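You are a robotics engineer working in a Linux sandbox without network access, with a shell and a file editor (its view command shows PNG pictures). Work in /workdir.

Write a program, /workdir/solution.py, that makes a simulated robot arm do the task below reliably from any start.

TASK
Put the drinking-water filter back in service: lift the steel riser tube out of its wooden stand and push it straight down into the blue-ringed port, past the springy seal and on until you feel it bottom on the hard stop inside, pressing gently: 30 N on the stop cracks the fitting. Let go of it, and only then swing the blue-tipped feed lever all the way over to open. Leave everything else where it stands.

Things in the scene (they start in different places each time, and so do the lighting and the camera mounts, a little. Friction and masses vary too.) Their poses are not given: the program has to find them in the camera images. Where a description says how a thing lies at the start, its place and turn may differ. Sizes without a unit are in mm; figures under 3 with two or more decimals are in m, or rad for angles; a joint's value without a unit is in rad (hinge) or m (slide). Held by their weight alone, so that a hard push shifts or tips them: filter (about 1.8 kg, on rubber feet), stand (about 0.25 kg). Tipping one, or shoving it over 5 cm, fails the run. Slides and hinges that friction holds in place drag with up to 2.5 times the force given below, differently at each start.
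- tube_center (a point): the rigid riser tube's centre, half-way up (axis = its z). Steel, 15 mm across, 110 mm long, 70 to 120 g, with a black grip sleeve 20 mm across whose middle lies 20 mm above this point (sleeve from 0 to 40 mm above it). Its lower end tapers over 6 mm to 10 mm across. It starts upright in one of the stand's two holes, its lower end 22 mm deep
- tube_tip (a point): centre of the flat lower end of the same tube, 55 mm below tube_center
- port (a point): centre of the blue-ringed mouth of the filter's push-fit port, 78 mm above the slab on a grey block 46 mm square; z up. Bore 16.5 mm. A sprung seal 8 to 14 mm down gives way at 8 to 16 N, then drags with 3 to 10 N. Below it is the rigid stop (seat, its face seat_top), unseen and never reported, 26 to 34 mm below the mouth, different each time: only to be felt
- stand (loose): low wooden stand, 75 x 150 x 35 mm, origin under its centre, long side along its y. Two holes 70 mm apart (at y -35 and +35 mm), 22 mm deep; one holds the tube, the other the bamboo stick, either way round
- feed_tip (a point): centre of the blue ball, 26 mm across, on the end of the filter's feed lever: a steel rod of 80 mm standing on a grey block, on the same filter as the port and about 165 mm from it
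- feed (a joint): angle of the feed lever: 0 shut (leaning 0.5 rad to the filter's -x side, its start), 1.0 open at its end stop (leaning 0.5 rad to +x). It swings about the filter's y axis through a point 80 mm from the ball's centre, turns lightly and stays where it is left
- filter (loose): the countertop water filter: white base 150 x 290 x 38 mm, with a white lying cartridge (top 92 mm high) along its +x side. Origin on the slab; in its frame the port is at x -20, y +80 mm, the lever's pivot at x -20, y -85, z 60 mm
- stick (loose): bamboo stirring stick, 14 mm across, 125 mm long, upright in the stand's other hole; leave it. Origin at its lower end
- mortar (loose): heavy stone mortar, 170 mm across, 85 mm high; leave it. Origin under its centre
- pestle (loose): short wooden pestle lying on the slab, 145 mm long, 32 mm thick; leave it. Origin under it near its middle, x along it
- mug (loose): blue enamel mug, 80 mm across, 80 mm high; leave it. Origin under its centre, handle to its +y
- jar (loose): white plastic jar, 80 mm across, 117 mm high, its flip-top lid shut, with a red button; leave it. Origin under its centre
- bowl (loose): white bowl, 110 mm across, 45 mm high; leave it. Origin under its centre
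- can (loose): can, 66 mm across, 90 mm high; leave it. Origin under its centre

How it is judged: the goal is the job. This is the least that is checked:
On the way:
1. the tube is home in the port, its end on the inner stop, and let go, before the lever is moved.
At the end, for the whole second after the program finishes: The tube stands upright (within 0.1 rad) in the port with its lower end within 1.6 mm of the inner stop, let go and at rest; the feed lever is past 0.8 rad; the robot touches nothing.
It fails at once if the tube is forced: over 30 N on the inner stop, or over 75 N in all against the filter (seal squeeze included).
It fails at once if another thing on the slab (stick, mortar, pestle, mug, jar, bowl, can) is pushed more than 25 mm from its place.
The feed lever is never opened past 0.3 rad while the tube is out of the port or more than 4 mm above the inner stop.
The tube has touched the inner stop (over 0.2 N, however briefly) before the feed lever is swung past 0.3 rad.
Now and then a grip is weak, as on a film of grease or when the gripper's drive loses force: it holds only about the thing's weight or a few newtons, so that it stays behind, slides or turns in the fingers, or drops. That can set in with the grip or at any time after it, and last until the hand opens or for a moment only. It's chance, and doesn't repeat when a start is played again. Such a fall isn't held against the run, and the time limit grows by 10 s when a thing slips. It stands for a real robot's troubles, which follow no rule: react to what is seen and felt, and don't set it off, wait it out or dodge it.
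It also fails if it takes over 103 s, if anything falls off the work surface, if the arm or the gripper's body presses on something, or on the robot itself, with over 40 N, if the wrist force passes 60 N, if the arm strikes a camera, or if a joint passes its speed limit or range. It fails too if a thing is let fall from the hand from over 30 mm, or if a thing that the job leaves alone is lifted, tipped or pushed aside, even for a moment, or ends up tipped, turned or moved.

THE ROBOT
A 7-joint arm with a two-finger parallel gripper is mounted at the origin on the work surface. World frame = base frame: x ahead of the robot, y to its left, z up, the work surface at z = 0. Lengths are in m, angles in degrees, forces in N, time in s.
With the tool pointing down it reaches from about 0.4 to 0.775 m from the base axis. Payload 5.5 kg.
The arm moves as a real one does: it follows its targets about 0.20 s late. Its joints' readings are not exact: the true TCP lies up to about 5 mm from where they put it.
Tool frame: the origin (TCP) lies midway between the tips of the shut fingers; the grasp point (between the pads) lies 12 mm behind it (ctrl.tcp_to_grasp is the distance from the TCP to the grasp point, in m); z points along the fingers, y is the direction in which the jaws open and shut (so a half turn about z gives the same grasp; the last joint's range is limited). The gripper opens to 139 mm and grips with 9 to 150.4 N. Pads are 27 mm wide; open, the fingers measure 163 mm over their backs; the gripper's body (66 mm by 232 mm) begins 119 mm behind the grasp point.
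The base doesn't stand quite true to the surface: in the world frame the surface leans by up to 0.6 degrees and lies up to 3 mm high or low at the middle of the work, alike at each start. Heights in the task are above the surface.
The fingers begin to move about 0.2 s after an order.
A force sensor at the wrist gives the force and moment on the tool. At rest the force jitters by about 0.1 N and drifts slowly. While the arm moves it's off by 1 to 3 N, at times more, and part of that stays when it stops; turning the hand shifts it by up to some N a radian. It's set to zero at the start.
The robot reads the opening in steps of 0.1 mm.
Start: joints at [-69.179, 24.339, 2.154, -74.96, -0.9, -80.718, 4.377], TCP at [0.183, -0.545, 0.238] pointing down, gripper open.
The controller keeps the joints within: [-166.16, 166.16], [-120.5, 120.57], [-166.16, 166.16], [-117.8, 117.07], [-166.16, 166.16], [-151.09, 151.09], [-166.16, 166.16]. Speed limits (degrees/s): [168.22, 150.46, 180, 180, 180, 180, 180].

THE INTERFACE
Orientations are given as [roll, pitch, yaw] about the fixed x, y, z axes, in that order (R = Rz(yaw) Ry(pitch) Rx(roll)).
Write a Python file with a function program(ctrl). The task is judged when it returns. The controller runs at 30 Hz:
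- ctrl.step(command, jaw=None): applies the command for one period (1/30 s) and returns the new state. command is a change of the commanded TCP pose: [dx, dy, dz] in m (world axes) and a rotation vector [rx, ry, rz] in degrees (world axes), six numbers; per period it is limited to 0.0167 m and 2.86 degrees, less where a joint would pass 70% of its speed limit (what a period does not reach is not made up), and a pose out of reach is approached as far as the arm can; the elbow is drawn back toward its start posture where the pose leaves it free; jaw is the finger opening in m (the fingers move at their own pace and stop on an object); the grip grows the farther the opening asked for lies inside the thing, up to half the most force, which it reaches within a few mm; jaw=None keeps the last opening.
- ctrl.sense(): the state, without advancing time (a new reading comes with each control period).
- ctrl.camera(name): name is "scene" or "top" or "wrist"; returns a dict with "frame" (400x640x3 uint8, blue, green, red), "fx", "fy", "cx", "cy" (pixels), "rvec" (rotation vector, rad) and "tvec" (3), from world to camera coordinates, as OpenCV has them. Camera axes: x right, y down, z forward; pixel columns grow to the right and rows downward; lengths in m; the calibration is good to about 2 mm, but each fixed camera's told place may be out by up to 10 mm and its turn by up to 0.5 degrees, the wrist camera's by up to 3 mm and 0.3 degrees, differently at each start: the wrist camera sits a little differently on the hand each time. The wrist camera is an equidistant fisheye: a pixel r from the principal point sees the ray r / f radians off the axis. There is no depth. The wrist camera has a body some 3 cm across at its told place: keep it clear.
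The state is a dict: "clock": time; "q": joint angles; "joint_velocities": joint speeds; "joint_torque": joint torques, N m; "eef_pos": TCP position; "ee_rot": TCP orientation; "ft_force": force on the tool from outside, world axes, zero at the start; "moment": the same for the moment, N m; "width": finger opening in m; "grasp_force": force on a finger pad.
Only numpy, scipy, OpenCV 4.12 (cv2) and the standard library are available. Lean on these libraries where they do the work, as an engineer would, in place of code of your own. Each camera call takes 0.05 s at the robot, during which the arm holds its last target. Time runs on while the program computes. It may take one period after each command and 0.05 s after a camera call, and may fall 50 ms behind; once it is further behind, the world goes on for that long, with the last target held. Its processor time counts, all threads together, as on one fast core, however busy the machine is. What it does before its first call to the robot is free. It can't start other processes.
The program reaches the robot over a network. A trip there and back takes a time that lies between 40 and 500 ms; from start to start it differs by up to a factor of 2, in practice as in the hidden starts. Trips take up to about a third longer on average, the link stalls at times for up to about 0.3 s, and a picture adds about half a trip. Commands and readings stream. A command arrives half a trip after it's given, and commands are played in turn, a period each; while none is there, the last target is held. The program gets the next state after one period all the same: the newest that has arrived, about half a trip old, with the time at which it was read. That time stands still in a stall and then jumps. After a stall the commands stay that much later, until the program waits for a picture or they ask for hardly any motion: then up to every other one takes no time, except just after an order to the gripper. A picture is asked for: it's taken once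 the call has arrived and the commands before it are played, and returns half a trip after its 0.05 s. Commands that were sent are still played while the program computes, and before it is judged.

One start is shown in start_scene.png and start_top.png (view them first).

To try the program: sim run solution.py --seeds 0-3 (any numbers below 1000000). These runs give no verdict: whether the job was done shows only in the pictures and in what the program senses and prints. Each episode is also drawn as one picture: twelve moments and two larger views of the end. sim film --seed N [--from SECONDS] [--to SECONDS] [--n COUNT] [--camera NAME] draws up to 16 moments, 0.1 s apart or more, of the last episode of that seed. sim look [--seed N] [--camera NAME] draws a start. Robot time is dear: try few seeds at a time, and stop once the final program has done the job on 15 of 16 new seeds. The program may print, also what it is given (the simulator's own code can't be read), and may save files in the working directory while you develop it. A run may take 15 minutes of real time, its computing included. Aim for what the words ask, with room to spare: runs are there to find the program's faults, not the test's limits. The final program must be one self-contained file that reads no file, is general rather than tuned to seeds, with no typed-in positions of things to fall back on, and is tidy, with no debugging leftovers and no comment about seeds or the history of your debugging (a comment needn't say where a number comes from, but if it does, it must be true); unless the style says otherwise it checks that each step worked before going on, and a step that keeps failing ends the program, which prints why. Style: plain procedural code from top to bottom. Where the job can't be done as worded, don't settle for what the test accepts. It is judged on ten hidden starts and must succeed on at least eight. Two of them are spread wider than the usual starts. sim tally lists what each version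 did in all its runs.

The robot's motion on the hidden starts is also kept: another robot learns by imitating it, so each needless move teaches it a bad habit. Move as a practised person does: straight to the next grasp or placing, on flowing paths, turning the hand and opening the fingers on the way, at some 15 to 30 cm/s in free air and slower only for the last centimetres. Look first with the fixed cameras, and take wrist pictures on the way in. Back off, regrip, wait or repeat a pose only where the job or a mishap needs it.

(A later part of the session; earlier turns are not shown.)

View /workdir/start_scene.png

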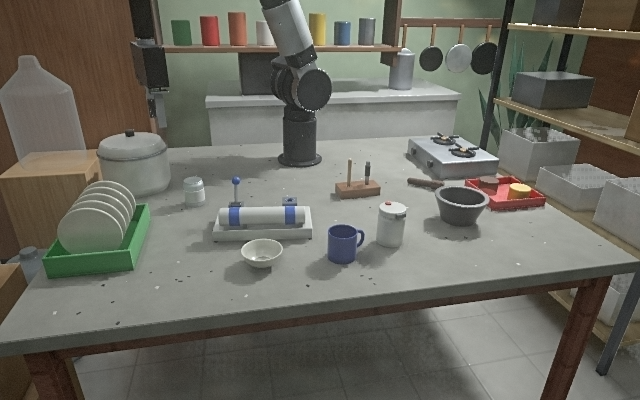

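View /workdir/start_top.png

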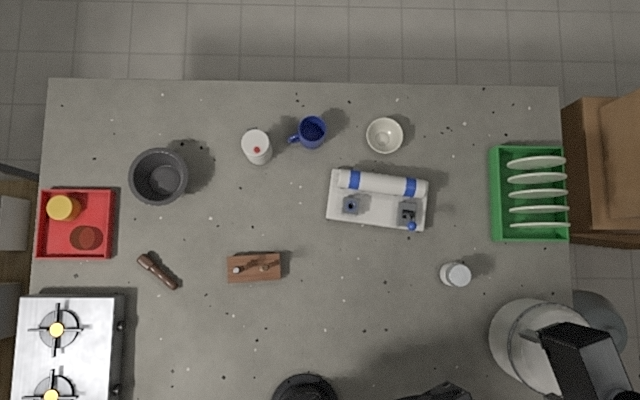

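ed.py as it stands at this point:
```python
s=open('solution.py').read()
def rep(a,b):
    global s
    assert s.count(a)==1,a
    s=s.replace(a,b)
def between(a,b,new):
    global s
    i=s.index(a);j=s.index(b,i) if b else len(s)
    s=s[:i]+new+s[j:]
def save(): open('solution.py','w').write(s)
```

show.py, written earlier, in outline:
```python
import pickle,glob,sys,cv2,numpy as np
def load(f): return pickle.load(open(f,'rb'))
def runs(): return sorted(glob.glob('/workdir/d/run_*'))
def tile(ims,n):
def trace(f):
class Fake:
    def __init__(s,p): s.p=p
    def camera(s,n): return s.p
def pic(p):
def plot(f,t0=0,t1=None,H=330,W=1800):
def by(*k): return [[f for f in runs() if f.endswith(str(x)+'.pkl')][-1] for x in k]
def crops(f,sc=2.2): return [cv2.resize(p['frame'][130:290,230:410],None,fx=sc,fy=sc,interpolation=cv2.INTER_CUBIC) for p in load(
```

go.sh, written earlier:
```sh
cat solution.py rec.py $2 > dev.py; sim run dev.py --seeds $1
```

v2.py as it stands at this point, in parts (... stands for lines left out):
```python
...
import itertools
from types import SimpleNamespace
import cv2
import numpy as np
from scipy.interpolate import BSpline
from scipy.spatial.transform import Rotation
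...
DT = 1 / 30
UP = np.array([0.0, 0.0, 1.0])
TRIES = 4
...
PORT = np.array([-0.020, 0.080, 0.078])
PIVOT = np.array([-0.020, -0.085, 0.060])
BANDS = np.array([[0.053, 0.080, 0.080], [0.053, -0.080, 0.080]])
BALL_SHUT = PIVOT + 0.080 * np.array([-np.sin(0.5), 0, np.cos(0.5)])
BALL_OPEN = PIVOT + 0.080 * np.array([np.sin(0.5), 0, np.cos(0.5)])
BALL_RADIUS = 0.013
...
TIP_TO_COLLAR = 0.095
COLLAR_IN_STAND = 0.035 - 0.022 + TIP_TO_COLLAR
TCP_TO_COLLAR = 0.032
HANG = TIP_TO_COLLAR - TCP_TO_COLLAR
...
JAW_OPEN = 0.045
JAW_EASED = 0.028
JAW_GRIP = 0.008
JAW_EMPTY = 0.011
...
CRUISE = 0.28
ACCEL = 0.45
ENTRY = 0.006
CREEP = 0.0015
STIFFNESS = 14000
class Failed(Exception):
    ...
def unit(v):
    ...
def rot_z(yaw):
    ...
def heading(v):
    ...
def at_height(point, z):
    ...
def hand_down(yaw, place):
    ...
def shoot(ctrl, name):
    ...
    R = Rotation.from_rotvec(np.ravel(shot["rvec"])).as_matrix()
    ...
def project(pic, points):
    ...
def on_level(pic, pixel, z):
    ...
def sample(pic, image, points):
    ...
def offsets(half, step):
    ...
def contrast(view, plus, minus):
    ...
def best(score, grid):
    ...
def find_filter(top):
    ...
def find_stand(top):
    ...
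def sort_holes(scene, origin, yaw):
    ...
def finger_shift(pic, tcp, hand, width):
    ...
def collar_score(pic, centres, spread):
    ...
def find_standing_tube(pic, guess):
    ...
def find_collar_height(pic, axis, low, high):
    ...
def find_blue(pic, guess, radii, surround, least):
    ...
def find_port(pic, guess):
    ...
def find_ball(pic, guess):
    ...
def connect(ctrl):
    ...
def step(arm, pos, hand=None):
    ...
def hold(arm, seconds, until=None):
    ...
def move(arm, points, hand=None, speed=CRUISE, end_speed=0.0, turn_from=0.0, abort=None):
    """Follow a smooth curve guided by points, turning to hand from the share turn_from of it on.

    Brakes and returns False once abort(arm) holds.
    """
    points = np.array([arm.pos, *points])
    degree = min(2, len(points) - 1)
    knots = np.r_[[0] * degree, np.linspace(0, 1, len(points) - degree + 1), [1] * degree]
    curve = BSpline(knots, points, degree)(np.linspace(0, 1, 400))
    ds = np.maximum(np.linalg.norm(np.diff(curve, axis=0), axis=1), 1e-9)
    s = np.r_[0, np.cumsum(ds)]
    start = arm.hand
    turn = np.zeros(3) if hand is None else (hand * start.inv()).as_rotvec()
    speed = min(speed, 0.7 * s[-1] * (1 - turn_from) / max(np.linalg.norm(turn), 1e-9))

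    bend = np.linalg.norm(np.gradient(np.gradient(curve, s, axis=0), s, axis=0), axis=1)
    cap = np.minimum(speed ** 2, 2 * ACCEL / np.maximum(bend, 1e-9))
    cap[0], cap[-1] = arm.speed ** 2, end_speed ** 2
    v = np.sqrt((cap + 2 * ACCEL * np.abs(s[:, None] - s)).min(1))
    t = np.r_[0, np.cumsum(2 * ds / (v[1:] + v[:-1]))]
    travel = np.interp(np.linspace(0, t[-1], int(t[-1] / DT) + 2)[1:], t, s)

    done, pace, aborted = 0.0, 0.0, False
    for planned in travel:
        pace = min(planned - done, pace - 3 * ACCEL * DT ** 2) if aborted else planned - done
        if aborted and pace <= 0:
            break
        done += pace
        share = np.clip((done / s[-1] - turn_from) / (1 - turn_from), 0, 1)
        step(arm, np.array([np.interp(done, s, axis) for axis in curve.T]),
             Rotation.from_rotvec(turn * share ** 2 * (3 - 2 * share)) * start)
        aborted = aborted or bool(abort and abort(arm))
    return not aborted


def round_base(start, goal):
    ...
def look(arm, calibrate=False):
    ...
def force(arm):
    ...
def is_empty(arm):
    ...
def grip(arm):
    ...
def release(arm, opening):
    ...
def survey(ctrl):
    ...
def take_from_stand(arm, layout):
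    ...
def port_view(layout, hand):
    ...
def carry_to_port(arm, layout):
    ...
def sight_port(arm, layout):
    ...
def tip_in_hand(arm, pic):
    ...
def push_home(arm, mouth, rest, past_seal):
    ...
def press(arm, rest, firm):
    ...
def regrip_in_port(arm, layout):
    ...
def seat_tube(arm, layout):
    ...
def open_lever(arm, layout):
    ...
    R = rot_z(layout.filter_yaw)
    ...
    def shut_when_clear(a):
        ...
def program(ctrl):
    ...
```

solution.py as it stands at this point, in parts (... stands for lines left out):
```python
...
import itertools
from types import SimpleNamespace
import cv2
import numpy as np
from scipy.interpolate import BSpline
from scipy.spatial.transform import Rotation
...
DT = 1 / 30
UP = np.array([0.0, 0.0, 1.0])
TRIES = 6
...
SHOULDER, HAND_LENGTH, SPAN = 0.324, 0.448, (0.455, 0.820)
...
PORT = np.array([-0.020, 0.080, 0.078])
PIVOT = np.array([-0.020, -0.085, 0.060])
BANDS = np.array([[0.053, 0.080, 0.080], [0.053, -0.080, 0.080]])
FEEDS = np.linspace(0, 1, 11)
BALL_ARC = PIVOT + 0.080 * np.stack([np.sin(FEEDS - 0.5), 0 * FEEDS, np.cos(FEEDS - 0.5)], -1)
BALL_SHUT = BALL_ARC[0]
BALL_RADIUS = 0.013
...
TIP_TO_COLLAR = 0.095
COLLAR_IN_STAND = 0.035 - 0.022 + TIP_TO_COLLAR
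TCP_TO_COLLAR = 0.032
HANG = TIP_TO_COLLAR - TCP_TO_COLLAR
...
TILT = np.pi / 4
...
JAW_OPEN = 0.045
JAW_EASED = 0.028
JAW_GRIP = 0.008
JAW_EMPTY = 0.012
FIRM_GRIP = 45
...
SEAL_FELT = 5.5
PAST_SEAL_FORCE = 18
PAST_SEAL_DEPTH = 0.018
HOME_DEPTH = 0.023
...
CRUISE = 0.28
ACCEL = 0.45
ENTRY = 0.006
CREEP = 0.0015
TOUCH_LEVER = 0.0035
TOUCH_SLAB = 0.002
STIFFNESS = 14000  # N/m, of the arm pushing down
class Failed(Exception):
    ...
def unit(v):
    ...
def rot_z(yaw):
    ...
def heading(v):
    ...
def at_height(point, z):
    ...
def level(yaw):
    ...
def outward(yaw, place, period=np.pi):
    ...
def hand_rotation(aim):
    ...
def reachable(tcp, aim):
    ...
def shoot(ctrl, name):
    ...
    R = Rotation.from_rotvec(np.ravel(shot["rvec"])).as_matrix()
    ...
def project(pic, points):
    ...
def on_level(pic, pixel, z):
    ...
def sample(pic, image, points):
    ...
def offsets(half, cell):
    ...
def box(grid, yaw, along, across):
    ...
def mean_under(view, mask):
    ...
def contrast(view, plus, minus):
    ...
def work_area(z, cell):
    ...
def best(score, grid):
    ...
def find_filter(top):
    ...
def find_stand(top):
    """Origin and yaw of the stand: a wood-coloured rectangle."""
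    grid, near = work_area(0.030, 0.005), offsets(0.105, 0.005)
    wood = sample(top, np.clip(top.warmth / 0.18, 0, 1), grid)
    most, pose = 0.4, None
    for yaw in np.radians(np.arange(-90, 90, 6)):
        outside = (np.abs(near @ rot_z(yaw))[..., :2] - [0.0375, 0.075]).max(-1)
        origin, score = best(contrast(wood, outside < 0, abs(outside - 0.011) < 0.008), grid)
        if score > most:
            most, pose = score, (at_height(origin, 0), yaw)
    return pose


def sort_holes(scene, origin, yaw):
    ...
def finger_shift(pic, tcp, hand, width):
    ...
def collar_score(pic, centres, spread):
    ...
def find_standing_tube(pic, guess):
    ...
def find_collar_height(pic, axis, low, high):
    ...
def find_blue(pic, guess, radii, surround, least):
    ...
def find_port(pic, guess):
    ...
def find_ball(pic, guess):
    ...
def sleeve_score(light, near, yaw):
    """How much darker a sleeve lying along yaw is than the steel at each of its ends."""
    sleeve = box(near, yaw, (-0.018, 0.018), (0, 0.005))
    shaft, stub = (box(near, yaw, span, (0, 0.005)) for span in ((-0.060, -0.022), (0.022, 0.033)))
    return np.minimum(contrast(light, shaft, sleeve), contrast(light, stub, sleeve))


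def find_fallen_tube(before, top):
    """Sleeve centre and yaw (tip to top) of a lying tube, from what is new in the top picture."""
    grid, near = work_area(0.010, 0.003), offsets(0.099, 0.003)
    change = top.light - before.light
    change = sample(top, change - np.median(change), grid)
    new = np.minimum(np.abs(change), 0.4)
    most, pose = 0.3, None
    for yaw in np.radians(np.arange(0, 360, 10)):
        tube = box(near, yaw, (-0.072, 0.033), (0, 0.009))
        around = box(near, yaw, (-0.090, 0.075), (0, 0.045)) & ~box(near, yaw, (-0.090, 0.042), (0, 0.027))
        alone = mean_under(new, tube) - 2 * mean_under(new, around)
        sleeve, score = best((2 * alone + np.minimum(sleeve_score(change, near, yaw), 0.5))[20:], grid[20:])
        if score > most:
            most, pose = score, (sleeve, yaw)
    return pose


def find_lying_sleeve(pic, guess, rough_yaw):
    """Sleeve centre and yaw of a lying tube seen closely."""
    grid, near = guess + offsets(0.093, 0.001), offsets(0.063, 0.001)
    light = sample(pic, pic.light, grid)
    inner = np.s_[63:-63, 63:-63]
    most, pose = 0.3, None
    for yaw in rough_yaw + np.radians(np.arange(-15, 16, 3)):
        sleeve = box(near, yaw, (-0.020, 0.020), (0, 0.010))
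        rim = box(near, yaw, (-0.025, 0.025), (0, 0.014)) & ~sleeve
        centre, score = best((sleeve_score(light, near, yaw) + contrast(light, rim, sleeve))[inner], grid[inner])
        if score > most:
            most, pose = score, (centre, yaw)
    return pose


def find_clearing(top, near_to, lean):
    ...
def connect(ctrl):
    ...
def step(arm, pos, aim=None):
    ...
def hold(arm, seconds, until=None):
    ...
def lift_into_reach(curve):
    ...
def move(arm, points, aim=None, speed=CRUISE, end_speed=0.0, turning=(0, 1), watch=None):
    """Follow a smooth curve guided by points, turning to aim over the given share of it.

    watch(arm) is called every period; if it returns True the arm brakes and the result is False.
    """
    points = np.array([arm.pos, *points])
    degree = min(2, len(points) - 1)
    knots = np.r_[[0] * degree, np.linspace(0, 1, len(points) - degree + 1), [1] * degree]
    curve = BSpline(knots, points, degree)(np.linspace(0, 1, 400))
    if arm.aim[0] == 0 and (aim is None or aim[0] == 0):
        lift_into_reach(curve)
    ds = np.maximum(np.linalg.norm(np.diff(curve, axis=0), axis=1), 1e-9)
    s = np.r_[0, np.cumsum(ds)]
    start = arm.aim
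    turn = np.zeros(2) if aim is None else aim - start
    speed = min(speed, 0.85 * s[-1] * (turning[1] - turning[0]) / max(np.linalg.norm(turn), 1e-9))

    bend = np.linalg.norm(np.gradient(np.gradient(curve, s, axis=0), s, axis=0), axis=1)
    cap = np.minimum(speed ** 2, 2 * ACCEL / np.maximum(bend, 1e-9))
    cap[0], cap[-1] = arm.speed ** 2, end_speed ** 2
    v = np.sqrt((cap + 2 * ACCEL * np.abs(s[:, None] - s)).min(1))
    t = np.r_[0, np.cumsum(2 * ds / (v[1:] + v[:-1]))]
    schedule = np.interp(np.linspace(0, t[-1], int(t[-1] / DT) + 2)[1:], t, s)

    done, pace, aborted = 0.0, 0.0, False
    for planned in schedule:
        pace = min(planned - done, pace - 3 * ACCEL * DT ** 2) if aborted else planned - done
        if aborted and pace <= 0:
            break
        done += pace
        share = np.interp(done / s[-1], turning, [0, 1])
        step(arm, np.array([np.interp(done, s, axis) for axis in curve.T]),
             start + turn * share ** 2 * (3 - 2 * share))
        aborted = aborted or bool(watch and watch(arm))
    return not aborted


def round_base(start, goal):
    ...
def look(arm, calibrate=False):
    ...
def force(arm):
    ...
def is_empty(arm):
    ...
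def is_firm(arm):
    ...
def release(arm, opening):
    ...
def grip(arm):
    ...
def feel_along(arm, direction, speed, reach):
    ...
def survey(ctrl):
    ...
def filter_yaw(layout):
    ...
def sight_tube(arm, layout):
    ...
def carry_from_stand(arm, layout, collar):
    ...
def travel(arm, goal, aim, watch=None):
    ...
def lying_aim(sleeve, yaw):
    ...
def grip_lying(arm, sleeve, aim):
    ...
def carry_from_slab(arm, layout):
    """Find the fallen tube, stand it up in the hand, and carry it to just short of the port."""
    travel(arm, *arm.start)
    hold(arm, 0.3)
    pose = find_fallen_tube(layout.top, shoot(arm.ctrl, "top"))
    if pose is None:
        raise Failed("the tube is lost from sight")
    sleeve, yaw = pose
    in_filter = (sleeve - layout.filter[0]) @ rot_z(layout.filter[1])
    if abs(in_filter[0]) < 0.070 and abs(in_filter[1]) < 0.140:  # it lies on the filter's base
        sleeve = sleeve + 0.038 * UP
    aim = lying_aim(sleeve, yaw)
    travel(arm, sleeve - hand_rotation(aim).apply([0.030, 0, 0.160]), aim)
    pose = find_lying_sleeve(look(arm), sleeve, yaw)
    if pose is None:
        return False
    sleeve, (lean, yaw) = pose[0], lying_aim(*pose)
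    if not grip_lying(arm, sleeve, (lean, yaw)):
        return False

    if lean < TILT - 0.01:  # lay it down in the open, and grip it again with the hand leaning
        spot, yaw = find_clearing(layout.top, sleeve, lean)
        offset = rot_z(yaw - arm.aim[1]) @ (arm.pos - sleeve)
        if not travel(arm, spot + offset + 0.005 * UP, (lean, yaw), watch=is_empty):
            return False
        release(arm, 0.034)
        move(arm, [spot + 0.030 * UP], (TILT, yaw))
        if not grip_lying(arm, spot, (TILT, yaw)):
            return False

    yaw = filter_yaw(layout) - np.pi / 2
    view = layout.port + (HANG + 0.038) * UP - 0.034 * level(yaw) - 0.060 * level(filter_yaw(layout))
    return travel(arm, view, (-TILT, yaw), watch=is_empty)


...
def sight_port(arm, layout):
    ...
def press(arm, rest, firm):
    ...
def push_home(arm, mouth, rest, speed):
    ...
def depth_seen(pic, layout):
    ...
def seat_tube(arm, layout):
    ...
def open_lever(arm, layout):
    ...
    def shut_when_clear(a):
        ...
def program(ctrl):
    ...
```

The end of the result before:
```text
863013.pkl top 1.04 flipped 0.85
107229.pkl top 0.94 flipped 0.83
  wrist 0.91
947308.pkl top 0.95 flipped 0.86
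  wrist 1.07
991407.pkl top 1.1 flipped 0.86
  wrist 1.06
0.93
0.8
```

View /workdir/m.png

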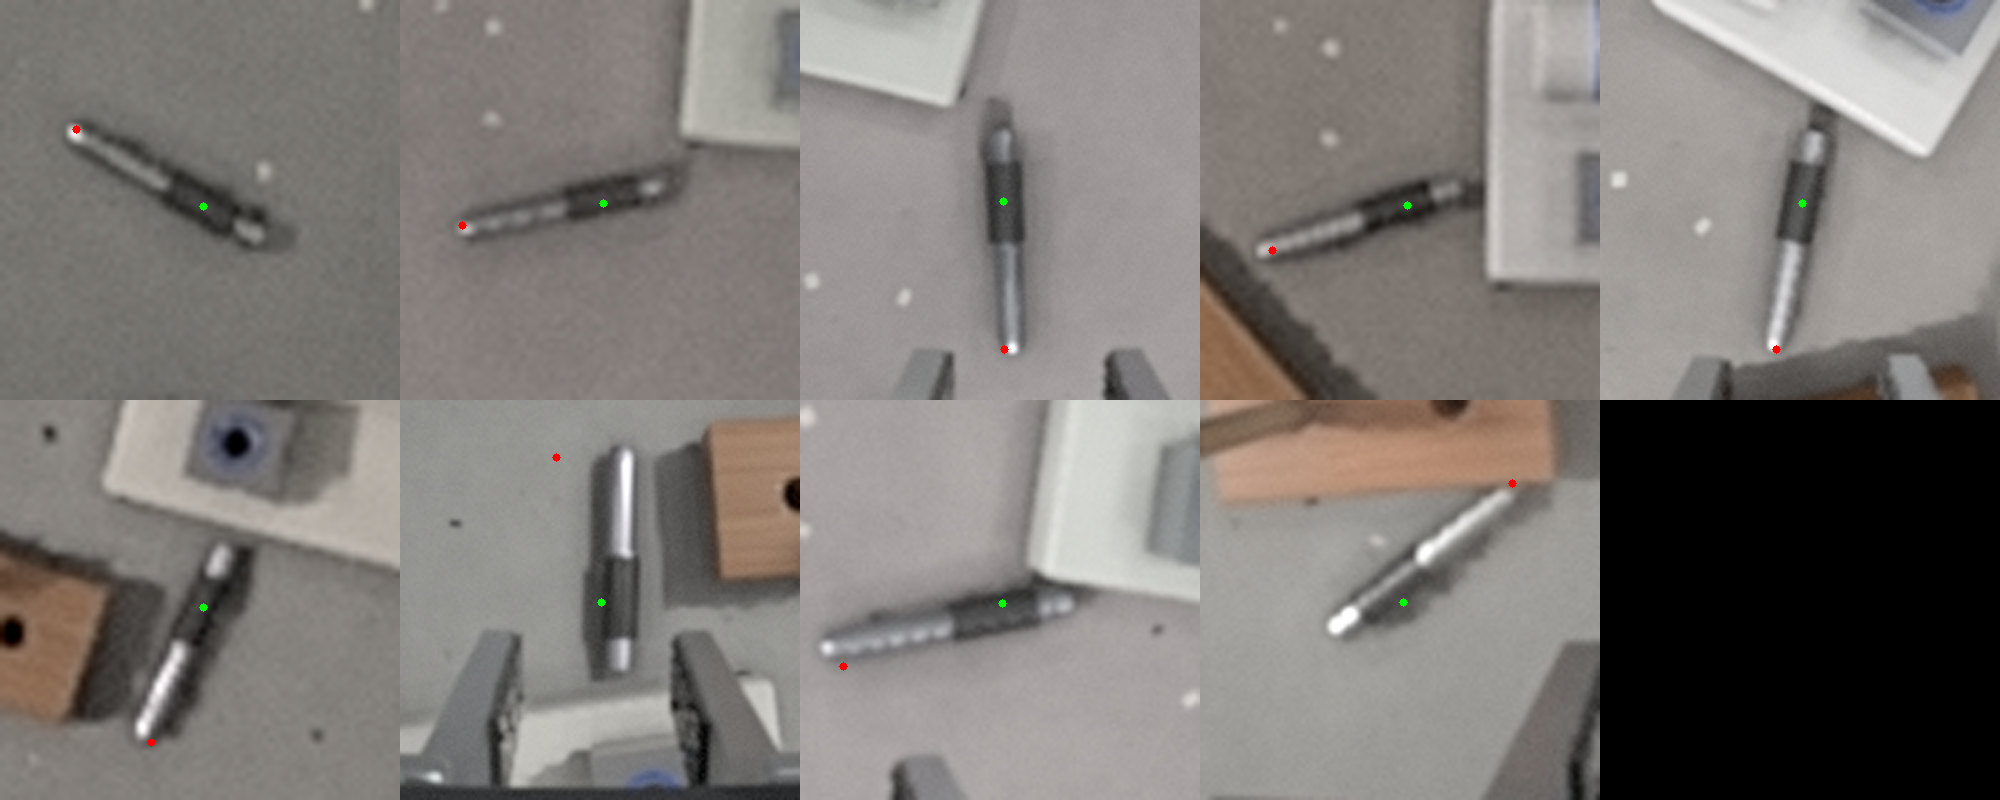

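```bash
cd /workdir; python3 - <<'E'
from ed import *
rep("""        alone = mean_under(new, tube) - 2 * mean_under(new, around)
        sleeve, score = best((2 * alone + np.minimum(sleeve_score(change, near, yaw), 0.5))[20:], grid[20:])
""","""        alone = mean_under(new, tube) - 2 * mean_under(new, around)
        tip_end = contrast(new, *(box(near, yaw, span, (0, 0.009)) for span in ((-0.072, -0.048), (0.048, 0.072))))
        fit = 2 * alone + tip_end + np.minimum(sleeve_score(change, near, yaw), 0.5)
        sleeve, score = best(fit[20:], grid[20:])
""")
between("    for yaw in rough_yaw +","        if score > most",'''    for yaw in rough_yaw + np.radians(np.arange(-9, 10, 3)):
        core, flanks = (box(near, yaw, (-0.062, -0.022), span) for span in ((0, 0.004), (0.005, 0.009)))
        sleeve, rim = (box(near, yaw, (-0.020, 0.020), span) for span in ((0, 0.010), (0.011, 0.014)))
        fit = sleeve_score(light, near, yaw) + contrast(light, core, flanks) + 0.5 * contrast(light, rim, sleeve)
        centre, score = best(fit[inner], grid[inner])
''')
rep("of a lying tube seen closely.","of a lying tube seen closely, in line with the gleam on its shaft.")
save()
E
cat > lie.py <<'E'
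from show import *
import solution as S, vis
log=[];ob=S.best
def b(score,grid):
    r=ob(score,grid);log.append(round(float(r[1]),2));return r
S.best=b
ims=[]
def draw(p,r,n):
    q=pic(p);c=S.project(q,r[0]);t=S.project(q,r[0]-.075*S.level(r[1]));x,y=np.int32(c)-n//2;k=400/n
    im=cv2.resize(cv2.copyMakeBorder(p['frame'],0,99,0,0,0)[y:y+n,x:x+n],(400,400),interpolation=cv2.INTER_CUBIC);f=lambda u:tuple(np.int32((u-[x,y]+.5)*k))
    cv2.circle(im,f(c),4,(0,255,0),-1);cv2.circle(im,f(t),4,(0,0,255),-1);ims.append(im)
for f in by(863013,107229,947308,991407):
    P=load(f)['pics'];i=[k for k,p in enumerate(P) if p['name']=='top'][1];log.clear();r=S.find_fallen_tube(pic(P[0]),pic(P[i]));k=int(np.argmax(log));print(f[-10:],'top',max(log),'flipped',max(log[(k+d)%36] for d in range(14,23)));draw(P[i],r,70)
    if '863013' not in f: log.clear();q=S.find_lying_sleeve(pic(P[i+1]),*r);print('  wrist',max(log));draw(P[i+1],q,150)
for f,g,y in zip(by(514139,515919),([372,178],[226,200]),(-1.3,2.1)):
    p=load(f)['pics'][-2];log.clear();q=S.find_lying_sleeve(pic(p),vis.unproject(p,g,.01),y);print(max(log));draw(p,q,110)
cv2.imwrite('m.png',tile(ims,5))
E
python3 lie.py
```

View /workdir/m.png

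```text
863013.pkl top 1.25 flipped 0.79
107229.pkl top 1.12 flipped 0.79
  wrist 0.91
947308.pkl top 1.16 flipped 1.12
  wrist 1.27
991407.pkl top 1.41 flipped 1.11
  wrist 1.43
0.95
0.97
```

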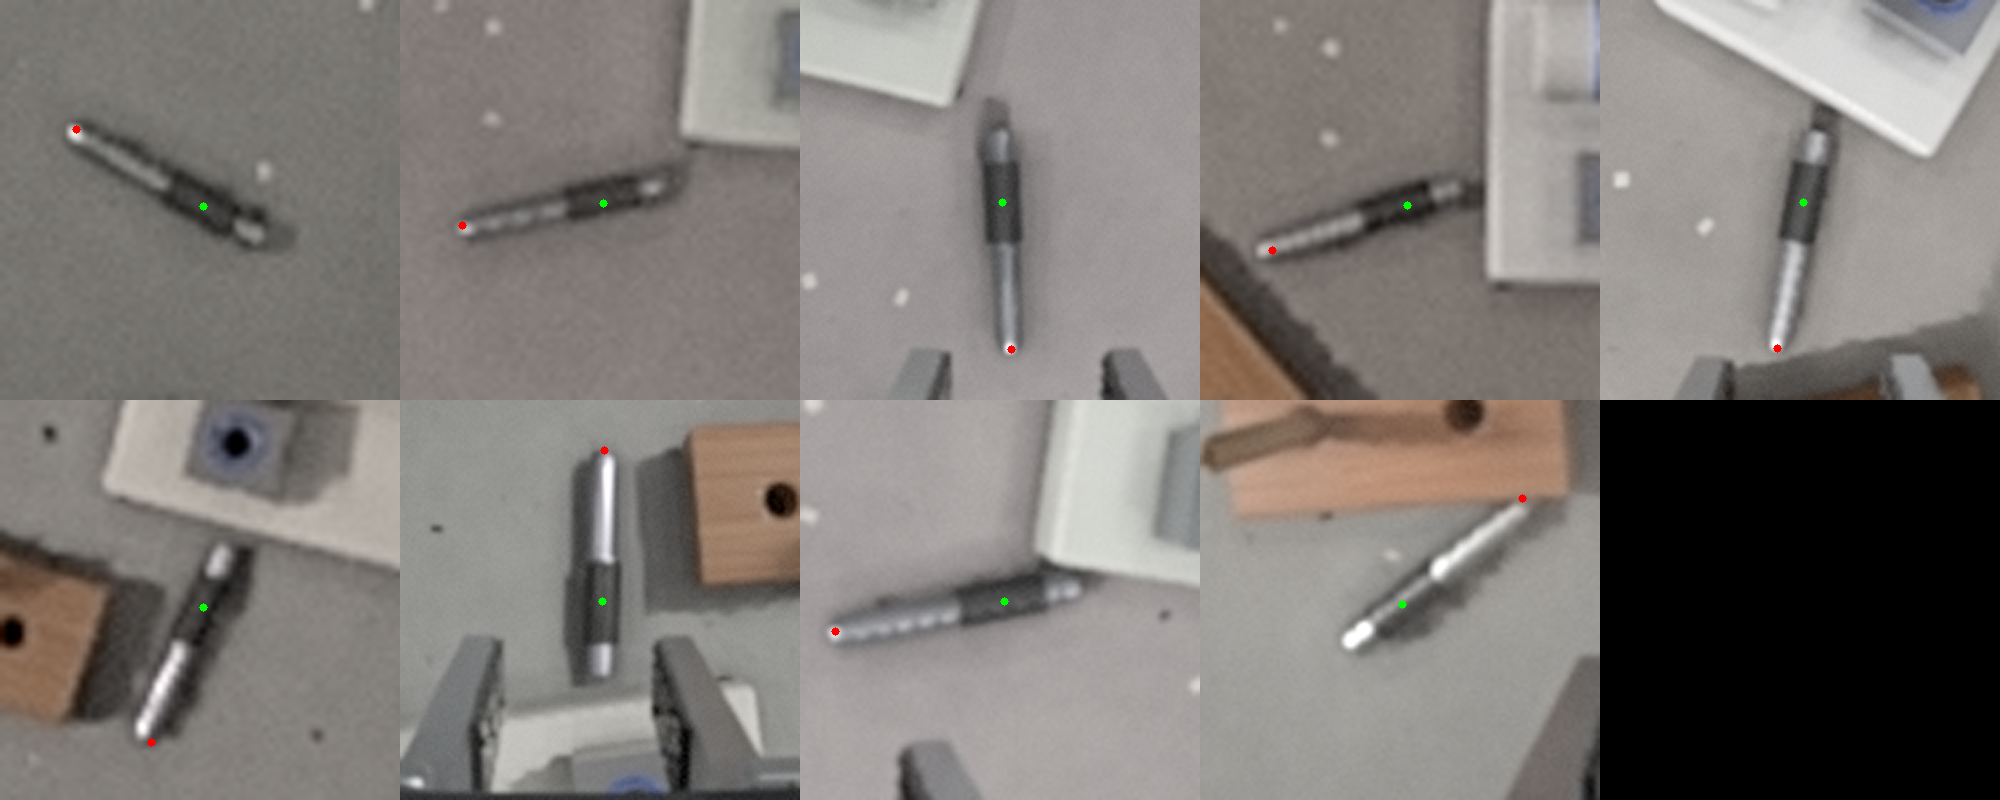

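```bash
cd /workdir; cp solution.py v4.py; for v in "alone + tip_end + 2 * np.minimum(sleeve_score(change, near, yaw), 0.5)" "2 * alone + tip_end + sleeve_score(change, near, yaw)" "2 * alone + 0.5 * tip_end + 1.5 * sleeve_score(change, near, yaw)"; do sed "s/fit = 2 \* alone.*/fit = $v/" v4.py > solution.py; echo $v | cat; python3 lie.py | grep top; done; cp v4.py solution.py; python3 -c "
from show import *
import solution as S
P=load(by(947308)[0])['pics'];T=[pic(p) for p in P if p['name']=='top'];ob=S.best
def b(s,g):
    r=ob(s,g);print(r[0].round(3),round(float(r[1]),2),end=' | ');return r
S.best=b;S.find_fallen_tube(*T)"
```

```text
alone + tip_end + 2 cap.py clear.py d dev.py e1.py e2.py e3.py ed.py go.sh inj.py inj_port.py kin.py lie.py m.png m2.png marg.py pics rec.py show.py solution.py start_scene.png start_top.png v2.py v3.py v4.py vis.py x.py np.minimum(sleeve_score(change, near, yaw), 0.5)
863013.pkl top 1.49 flipped 1.14
107229.pkl top 1.32 flipped 1.11
947308.pkl top 1.44 flipped 1.43
2 cap.py clear.py d dev.py e1.py e2.py e3.py ed.py go.sh inj.py inj_port.py kin.py lie.py m.png m2.png marg.py pics rec.py show.py solution.py start_scene.png start_top.png v2.py v3.py v4.py vis.py x.py alone + tip_end + sleeve_score(change, near, yaw)
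863013.pkl top 1.27 flipped 0.85
107229.pkl top 1.12 flipped 0.79
947308.pkl top 1.28 flipped 1.23
991407.pkl top 1.56 flipped 1.11
2 cap.py clear.py d dev.py e1.py e2.py e3.py ed.py go.sh inj.py inj_port.py kin.py lie.py m.png m2.png marg.py pics rec.py show.py solution.py start_scene.png start_top.png v2.py v3.py v4.py vis.py x.py alone + 0.5 cap.py clear.py d dev.py e1.py e2.py e3.py ed.py go.sh inj.py inj_port.py kin.py lie.py m.png m2.png marg.py pics rec.py show.py solution.py start_scene.png start_top.png v2.py v3.py v4.py vis.py x.py tip_end + 1.5 cap.py clear.py d dev.py e1.py e2.py e3.py ed.py go.sh inj.py inj_port.py kin.py lie.py m.png m2.png marg.py pics rec.py show.py solution.py start_scene.png start_top.png v2.py v3.py v4.py vis.py x.py sleeve_score(change, near, yaw)
863013.pkl top 1.42 flipped 1.18
107229.pkl top 1.25 flipped 1.02
947308.pkl top 1.5 flipped 1.45
991407.pkl top 1.76 flipped 1.2
[0.547 0.007 0.01 ] 0.7 | [ 0.55  -0.017  0.01 ] 0.57 | [ 0.553 -0.017  0.01 ] 0.58 | [ 0.547 -0.02   0.01 ] 0.6 | [ 0.553 -0.014  0.01 ] 0.63 | [ 0.547 -0.017  0.01 ] 0.65 | [0.493 0.142 0.01 ] 0.7 | [0.49  0.139 0.01 ] 0.82 | [0.49  0.145 0.01 ] 1.03 | [0.487 0.145 0.01 ] 1.12 | [0.481 0.142 0.01 ] 0.97 | [0.481 0.142 0.01 ] 0.75 | [0.49  0.124 0.01 ] 0.67 | [ 0.163 -0.638  0.01 ] 0.66 | [ 0.16  -0.641  0.01 ] 0.92 | [ 0.16  -0.641  0.01 ] 0.94 | [ 0.16  -0.647  0.01 ] 0.84 | [ 0.16  -0.647  0.01 ] 0.71 | [ 0.16  -0.638  0.01 ] 0.69 | [ 0.16 -0.65  0.01] 0.68 | [ 0.16 -0.65  0.01] 0.8 | [ 0.16 -0.65  0.01] 0.76 | [ 0.544 -0.02   0.01 ] 0.62 | [ 0.544 -0.02   0.01 ] 0.65 | [ 0.547 -0.014  0.01 ] 0.68 | [ 0.544 -0.017  0.01 ] 0.74 | [ 0.544 -0.014  0.01 ] 0.82 | [ 0.541 -0.014  0.01 ] 0.99 | [ 0.547 -0.008  0.01 ] 1.02 | [ 0.547 -0.011  0.01 ] 1.16 | [ 0.55  -0.008  0.01 ] 1.12 | [ 0.547 -0.008  0.01 ] 0.93 | [ 0.544 -0.002  0.01 ] 0.9 | [0.541 0.001 0.01 ] 0.95 | [0.541 0.007 0.01 ] 0.89 | [0.547 0.004 0.01 ] 0.77 | 
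Traceback (most recent call last):
  File "/workdir/lie.py", line 14, in <module>
    if '863013' not in f: log.clear();q=S.find_lying_sleeve(pic(P[i+1]),*r);print('  wrist',max(log));draw(P[i+1],q,150)
                                                                                                      ~~~~^^^^^^^^^^^^^^
  File "/workdir/lie.py", line 9, in draw
    q=pic(p);c=S.project(q,r[0]);t=S.project(q,r[0]-.075*S.level(r[1]));x,y=np.int32(c)-n//2;k=400/n
                           ~^^^
TypeError: 'NoneType' object is not subscriptable
```

```bash
cd /workdir; python3 - <<'E'
from ed import *
rep("""        fit = 2 * alone + tip_end + np.minimum(sleeve_score(change, near, yaw), 0.5)
        sleeve, score = best(fit[20:], grid[20:])
""","""        darkened = -mean_under(change, box(near, yaw, (-0.018, 0.018), (0, 0.008)))
        fit = 2 * alone + tip_end + sleeve_score(change, near, yaw) + 2 * np.minimum(darkened, 0.25)
        sleeve, score = best(fit[clear_of_arm], grid[clear_of_arm])
""")
rep("""    most, pose = 0.3, None
    for yaw in np.radians(np.arange(0, 360, 10)):""","""    clear_of_arm = np.s_[20:, 40:]
    most, pose = 0.8, None
    for yaw in np.radians(np.arange(0, 360, 10)):""")
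save()
E
python3 lie.py; sh go.sh 23 inj.py; sh go.sh 25 inj.py; python3 -c "
from show import *
F=runs()[-2:];ims=[]
for f in F:
    P=load(f)['pics'];W=[p['frame'] for p in P if p['name']=='wrist'];ims+=[[p['frame'] for p in P if p['name']=='top'][-1]]+W[-2:]
cv2.imwrite('m.png',np.vstack([tile(ims,3)]+[plot(f,W=1920,H=260) for f in F]))"
```

View /workdir/m.png

```text
863013.pkl top 1.77 flipped 1.34
107229.pkl top 1.62 flipped 1.29
  wrist 0.91
947308.pkl top 1.78 flipped 1.73
  wrist 1.27
991407.pkl top 2.06 flipped 1.61
  wrist 1.43
0.95
0.97
seed 23: ran (82.89 s, 5.79 s of it while the program computed)
  peaks (forces smoothed over 0.04 s; joint_speed as a share of its limit): {'wrist_N': 17.55, 'joint_speed': 0.69}
  printed:
    The fingers do not hold the tube; fetching it again.
    Bottomed 36 mm down, 12 N above the seal's drag of 6 N.
    The tube is home and the feed lever is open.
    /workdir/d/run_1799221298055.pkl
seed 23 drawn, picture: /workdir/pics/film_32_23.png
1 run
seed 25: ran (85.61 s, 4.41 s of it while the program computed)
  peaks (forces smoothed over 0.04 s; joint_speed as a share of its limit): {'wrist_N': 21.51, 'joint_speed': 0.69}
  printed:
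    The fingers do not hold the tube; fetching it again.
    Bottomed 37 mm down, 9 N above the seal's drag of 10 N.
    The tube is home and the feed lever is open.
    /workdir/d/run_1799221399954.pkl
seed 25 drawn, picture: /workdir/pics/film_33_25.png
1 run
```

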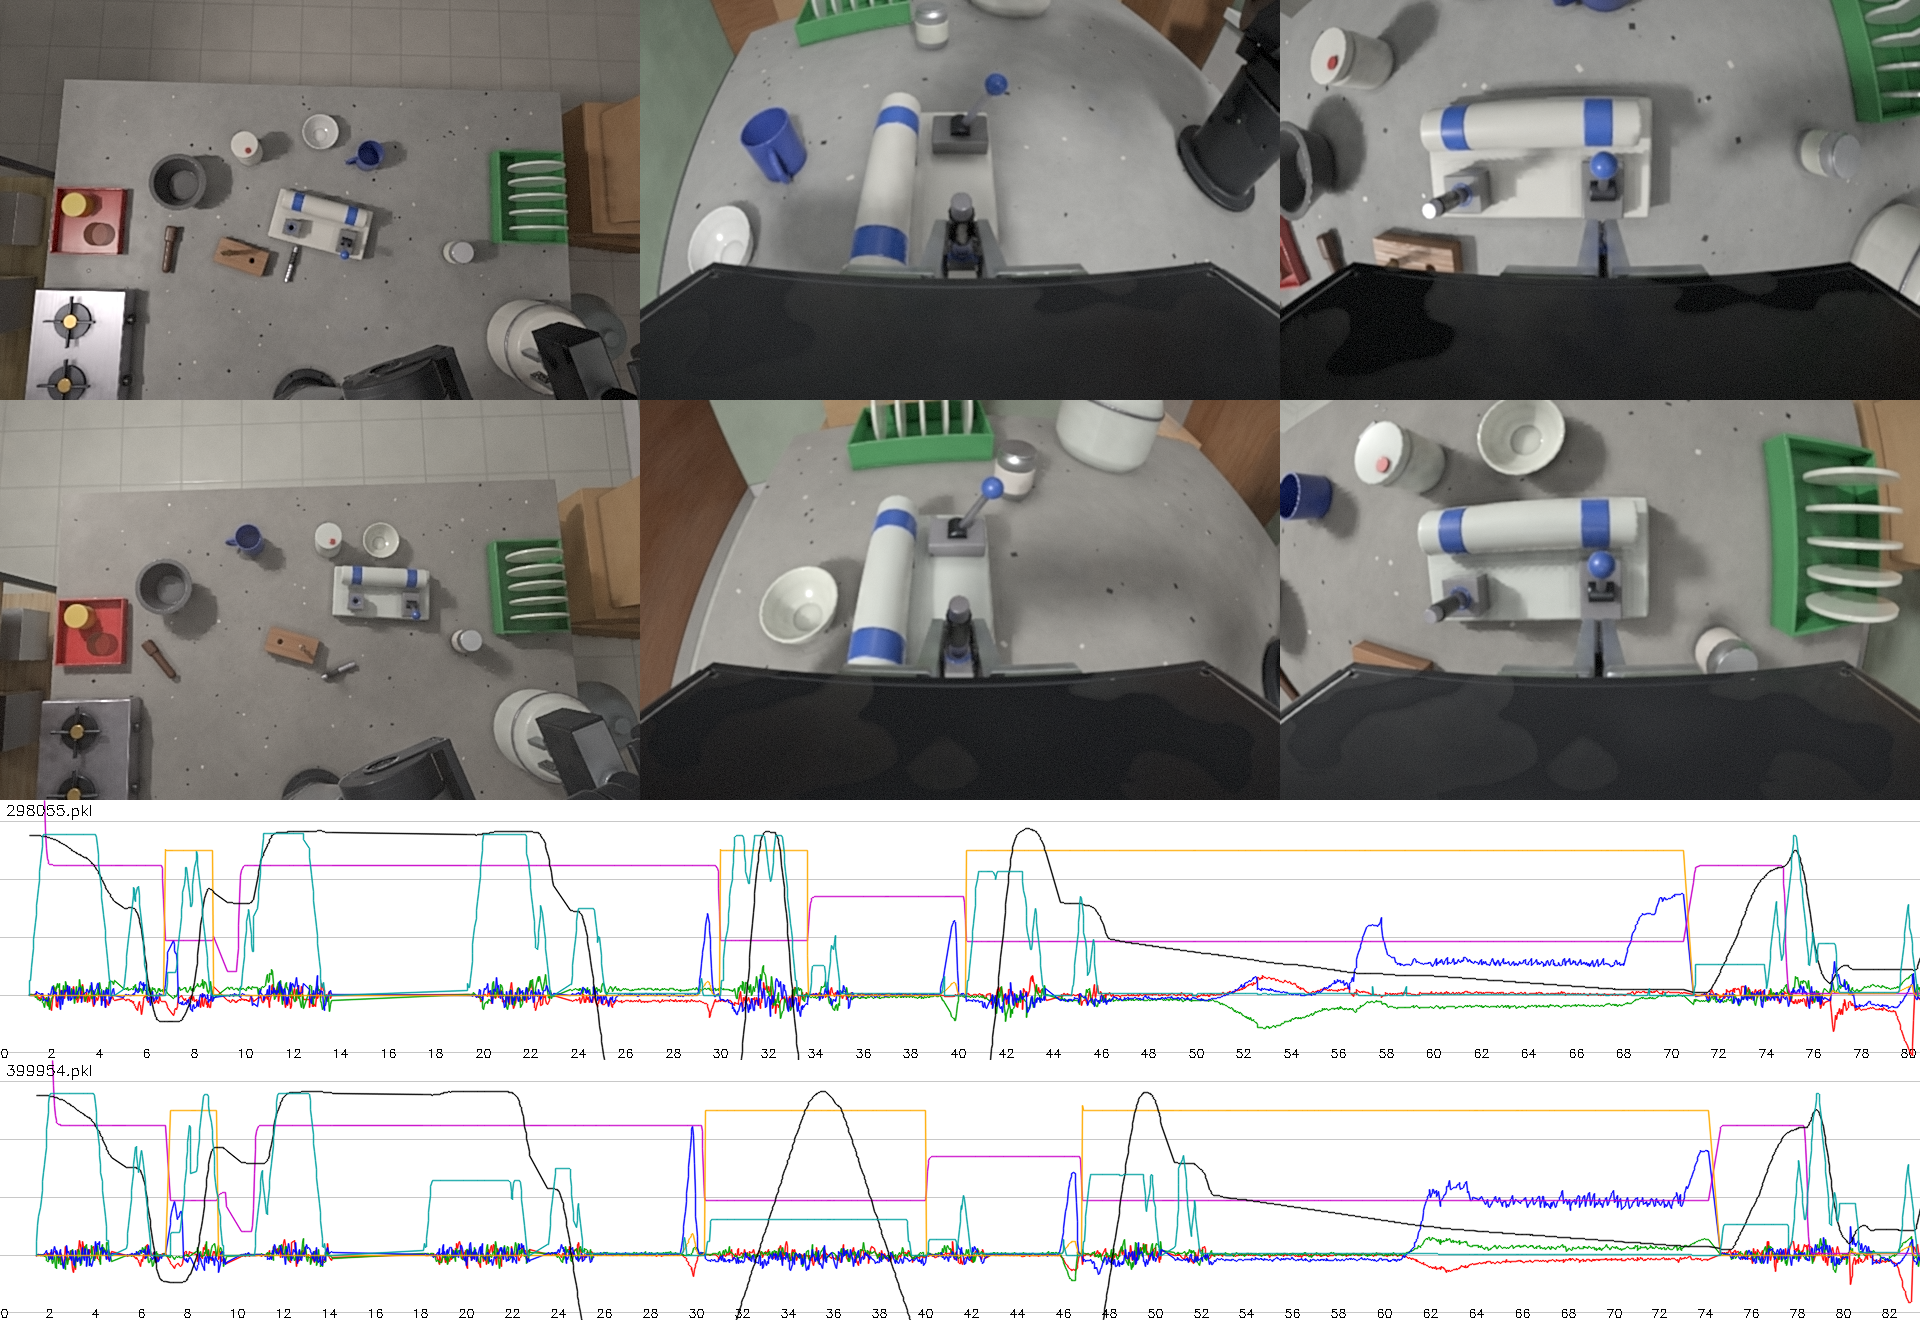

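```bash
cd /workdir; python3 - <<'E'
from ed import *
between("def find_fallen_tube","def find_lying_sleeve",'''def find_fallen_tube(before, top, hole):
    """Sleeve centre and yaw (tip to top) of a lying tube, from what is new in the top picture.

    The hole it came from and the edges where the parked arm shows are left out.
    """
    grid, near = work_area(0.010, 0.004), offsets(0.100, 0.004)
    change = top.light - before.light
    change = sample(top, change - np.median(change), grid)
    new = np.minimum(np.abs(change), 0.4)
    searched = (grid[..., 0] > 0.16) & (grid[..., 1] > -0.53) & (np.linalg.norm(grid - hole, axis=-1) > 0.040)
    most, pose = 0.8, None
    for yaw in np.radians(np.arange(0, 360, 12)):
        tube = box(near, yaw, (-0.072, 0.033), (0, 0.009))
        around = box(near, yaw, (-0.090, 0.075), (0, 0.045)) & ~box(near, yaw, (-0.090, 0.042), (0, 0.027))
        tip, beyond_top = (box(near, yaw, span, (0, 0.009)) for span in ((-0.072, -0.048), (0.048, 0.072)))
        darkened = -mean_under(change, box(near, yaw, (-0.018, 0.018), (0, 0.008)))
        fit = 2 * mean_under(new, tube) - 4 * mean_under(new, around) + contrast(new, tip, beyond_top)
        fit += sleeve_score(change, near, yaw) + 2 * np.minimum(darkened, 0.25)
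        sleeve, score = best(fit * searched, grid)
        if score > most:
            most, pose = score, (sleeve, yaw)
    return pose


''')
rep('shoot(arm.ctrl, "top"))','shoot(arm.ctrl, "top"), layout.tube)')
rep("min(speed, 0.85 * s[-1]","min(speed, 0.7 * s[-1]")
save()
E
python3 - <<'E'
from show import *
import solution as S,time
for f in by(863013,107229,947308,991407,298055,399954):
    P=load(f)['pics'];T=[pic(p) for p in P if p['name']=='top'];H=S.sort_holes(pic(P[1]),*S.find_stand(T[0]))
    W=[p for p in P if p['name']=='wrist'];hole=S.at_height(S.find_standing_tube(pic(W[1]),H[0]),0)
    log=[];ob=S.best
    S.best=lambda s,g:(log.append(ob(s,g)),log[-1])[1]
    t=time.time();r=S.find_fallen_tube(T[0],T[1],hole);t=time.time()-t;S.best=ob
    k=int(np.argmax([l[1] for l in log]));i=[j for j,p in enumerate(P) if p['name']=='top'][1]
    q=S.find_lying_sleeve(pic(P[i+1]),*r)
    print(r[0].round(3),round(np.degrees(r[1])),'score',round(float(log[k][1]),2),'rival',round(float(max(log[(k+d)%30][1] for d in range(5,26))),2),'t',round(t,2),q and (q[0].round(3),round(np.degrees(q[1]))))
E
awk 'length>118' solution.py; md5sum solution.py; sim run solution.py --seeds 100-107
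```

```text
[ 0.212 -0.022  0.01 ] 240 score 1.74 rival 1.28 t 3.2 None
[ 0.54 -0.03  0.01] 288 score 1.64 rival 1.26 t 2.89 (array([ 0.549, -0.046,  0.01 ]), 282)
[ 0.548 -0.006  0.01 ] 288 score 1.67 rival 1.39 t 2.78 (array([ 0.558, -0.023,  0.01 ]), 288)
[0.436 0.058 0.01 ] 324 score 1.98 rival 1.6 t 2.84 (array([0.428, 0.072, 0.01 ]), 333)
[0.424 0.046 0.01 ] 348 score 1.93 rival 1.63 t 2.79 (array([0.418, 0.048, 0.01 ]), 342)
[ 0.36  -0.058  0.01 ] 120 score 1.55 rival 1.53 t 2.8 (array([ 0.364, -0.061,  0.01 ]), 123)
9b02a076216cb4965a6d9ece884860d6  solution.py
seed 100: ran (31.07 s, 0.39 s of it while the program computed)
  peaks (forces smoothed over 0.04 s; joint_speed as a share of its limit): {'wrist_N': 22.03, 'joint_speed': 0.17}
  printed:
    Bottomed 30 mm down, 13 N above the seal's drag of 10 N.
    The tube is home and the feed lever is open.
seed 101: ran (33.07 s, 0.32 s of it while the program computed)
  peaks (forces smoothed over 0.04 s; joint_speed as a share of its limit): {'wrist_N': 22.07, 'joint_speed': 0.18}
  printed:
    The grip went weak with the tube still in the stand.
    Bottomed 29 mm down, 14 N above the seal's drag of 9 N.
    The tube is home and the feed lever is open.
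seed 102: ran (28.57 s, 0.52 s of it while the program computed)
  peaks (forces smoothed over 0.04 s; joint_speed as a share of its limit): {'wrist_N': 23.11, 'joint_speed': 0.19}
  printed:
    Bottomed 27 mm down, 14 N above the seal's drag of 10 N.
    The tube is home and the feed lever is open.
seed 103: ran (27.31 s, 0.37 s of it while the program computed)
  peaks (forces smoothed over 0.04 s; joint_speed as a share of its limit): {'wrist_N': 20.73, 'joint_speed': 0.18}
  printed:
    Bottomed 26 mm down, 12 N above the seal's drag of 9 N.
    The tube is home and the feed lever is open.
seed 104: ran (64.42 s, 0.59 s of it while the program computed)
  peaks (forces smoothed over 0.04 s; joint_speed as a share of its limit): {'wrist_N': 19.34, 'joint_speed': 0.19}
  printed:
    The tube slid in the fingers; gripping it afresh in the port.
    The tube is blocked at the port; trying beside that place.
    The tube is blocked at the port; trying beside that place.
    The tube is blocked at the port; trying beside that place.
    The tube is blocked at the port; trying beside that place.
    Stopped: the tube does not go home in the port
seed 105: ran (29.86 s, 0.4 s of it while the program computed)
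  peaks (forces smoothed over 0.04 s; joint_speed as a share of its limit): {'wrist_N': 21.84, 'joint_speed': 0.17}
  printed:
    Bottomed 30 mm down, 12 N above the seal's drag of 11 N.
    The tube is home and the feed lever is open.
seed 106: ran (36.12 s, 0.24 s of it while the program computed)
  peaks (forces smoothed over 0.04 s; joint_speed as a share of its limit): {'wrist_N': 22.39, 'joint_speed': 0.28}
  printed:
    Bottomed 29 mm down, 12 N above the seal's drag of 11 N.
    The tube is home and the feed lever is open.
seed 107: ran (28.15 s, 0.29 s of it while the program computed)
  peaks (forces smoothed over 0.04 s; joint_speed as a share of its limit): {'wrist_N': 19.49, 'joint_speed': 0.19}
  printed:
    Bottomed 28 mm down, 11 N above the seal's drag of 10 N.
    The tube is home and the feed lever is open.
seed 100 drawn, picture: /workdir/pics/film_41_100.png
seed 101 drawn, picture: /workdir/pics/film_41_101.png
seed 102 drawn, picture: /workdir/pics/film_41_102.png
seed 103 drawn, picture: /workdir/pics/film_41_103.png
seed 104 drawn, picture: /workdir/pics/film_41_104.png
seed 105 drawn, picture: /workdir/pics/film_41_105.png
seed 106 drawn, picture: /workdir/pics/film_41_106.png
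seed 107 drawn, picture: /workdir/pics/film_41_107.png
8 run
```

```bash
cd /workdir; sim film --seed 104 --from 7 --to 22 --n 16 --camera wrist
```

View /workdir/pics/film_41_104.png

```text
picture: /workdir/pics/part_2_104.png
```

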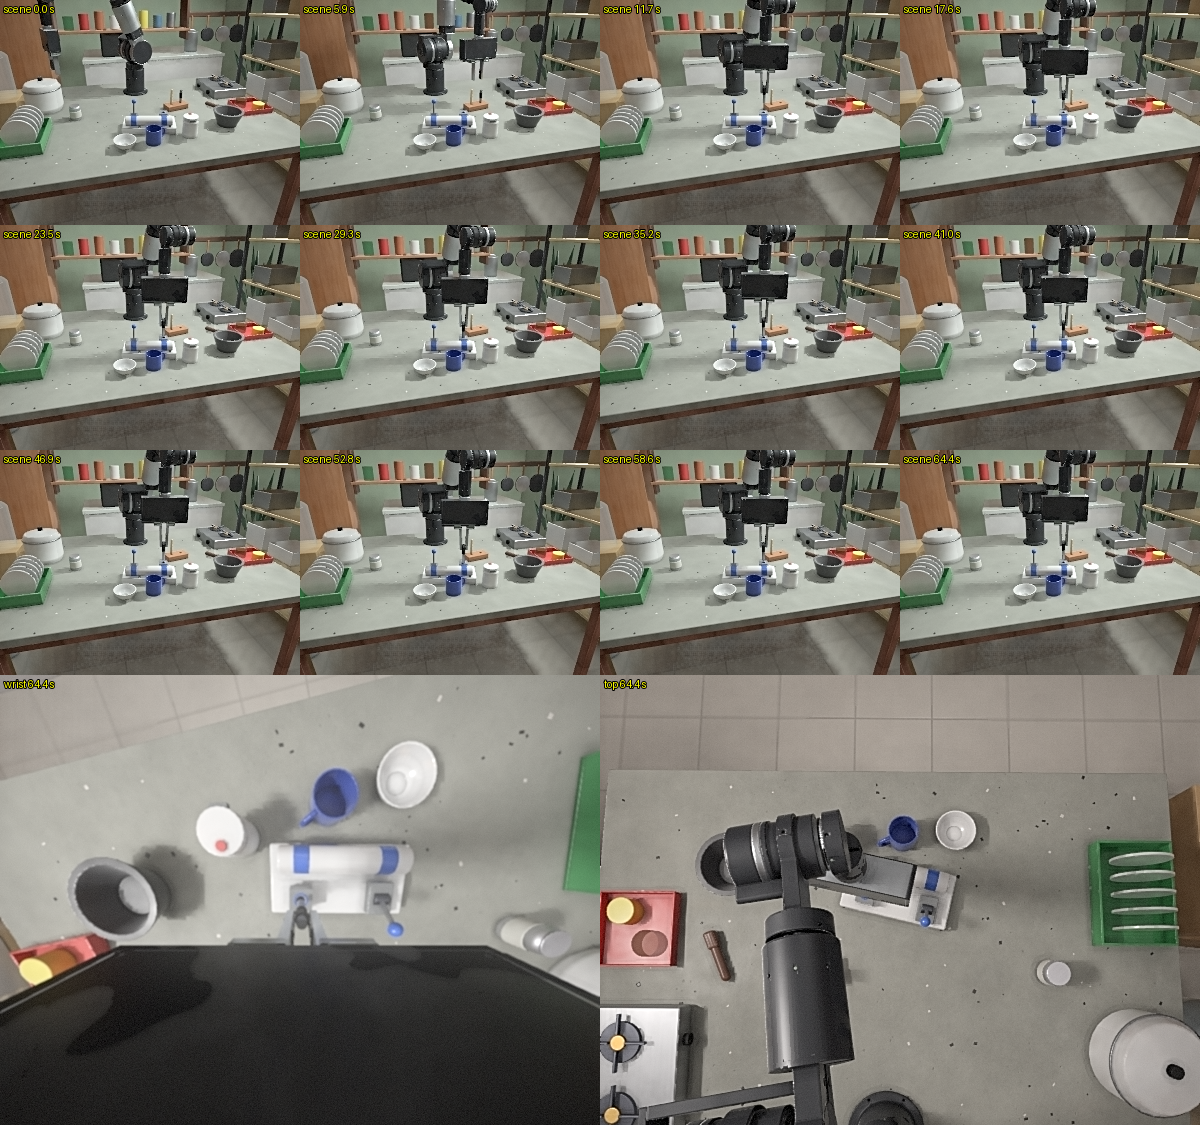

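```bash
cd /workdir; python3 -c "
import cv2;print(cv2.imread('pics/part_2_104.png').shape)"; sim film --seed 104 --from 7 --to 37 --n 16 --camera scene
```

View /workdir/pics/part_2_104.png

```text
(900, 1200, 3)
picture: /workdir/pics/part_3_104.png
```

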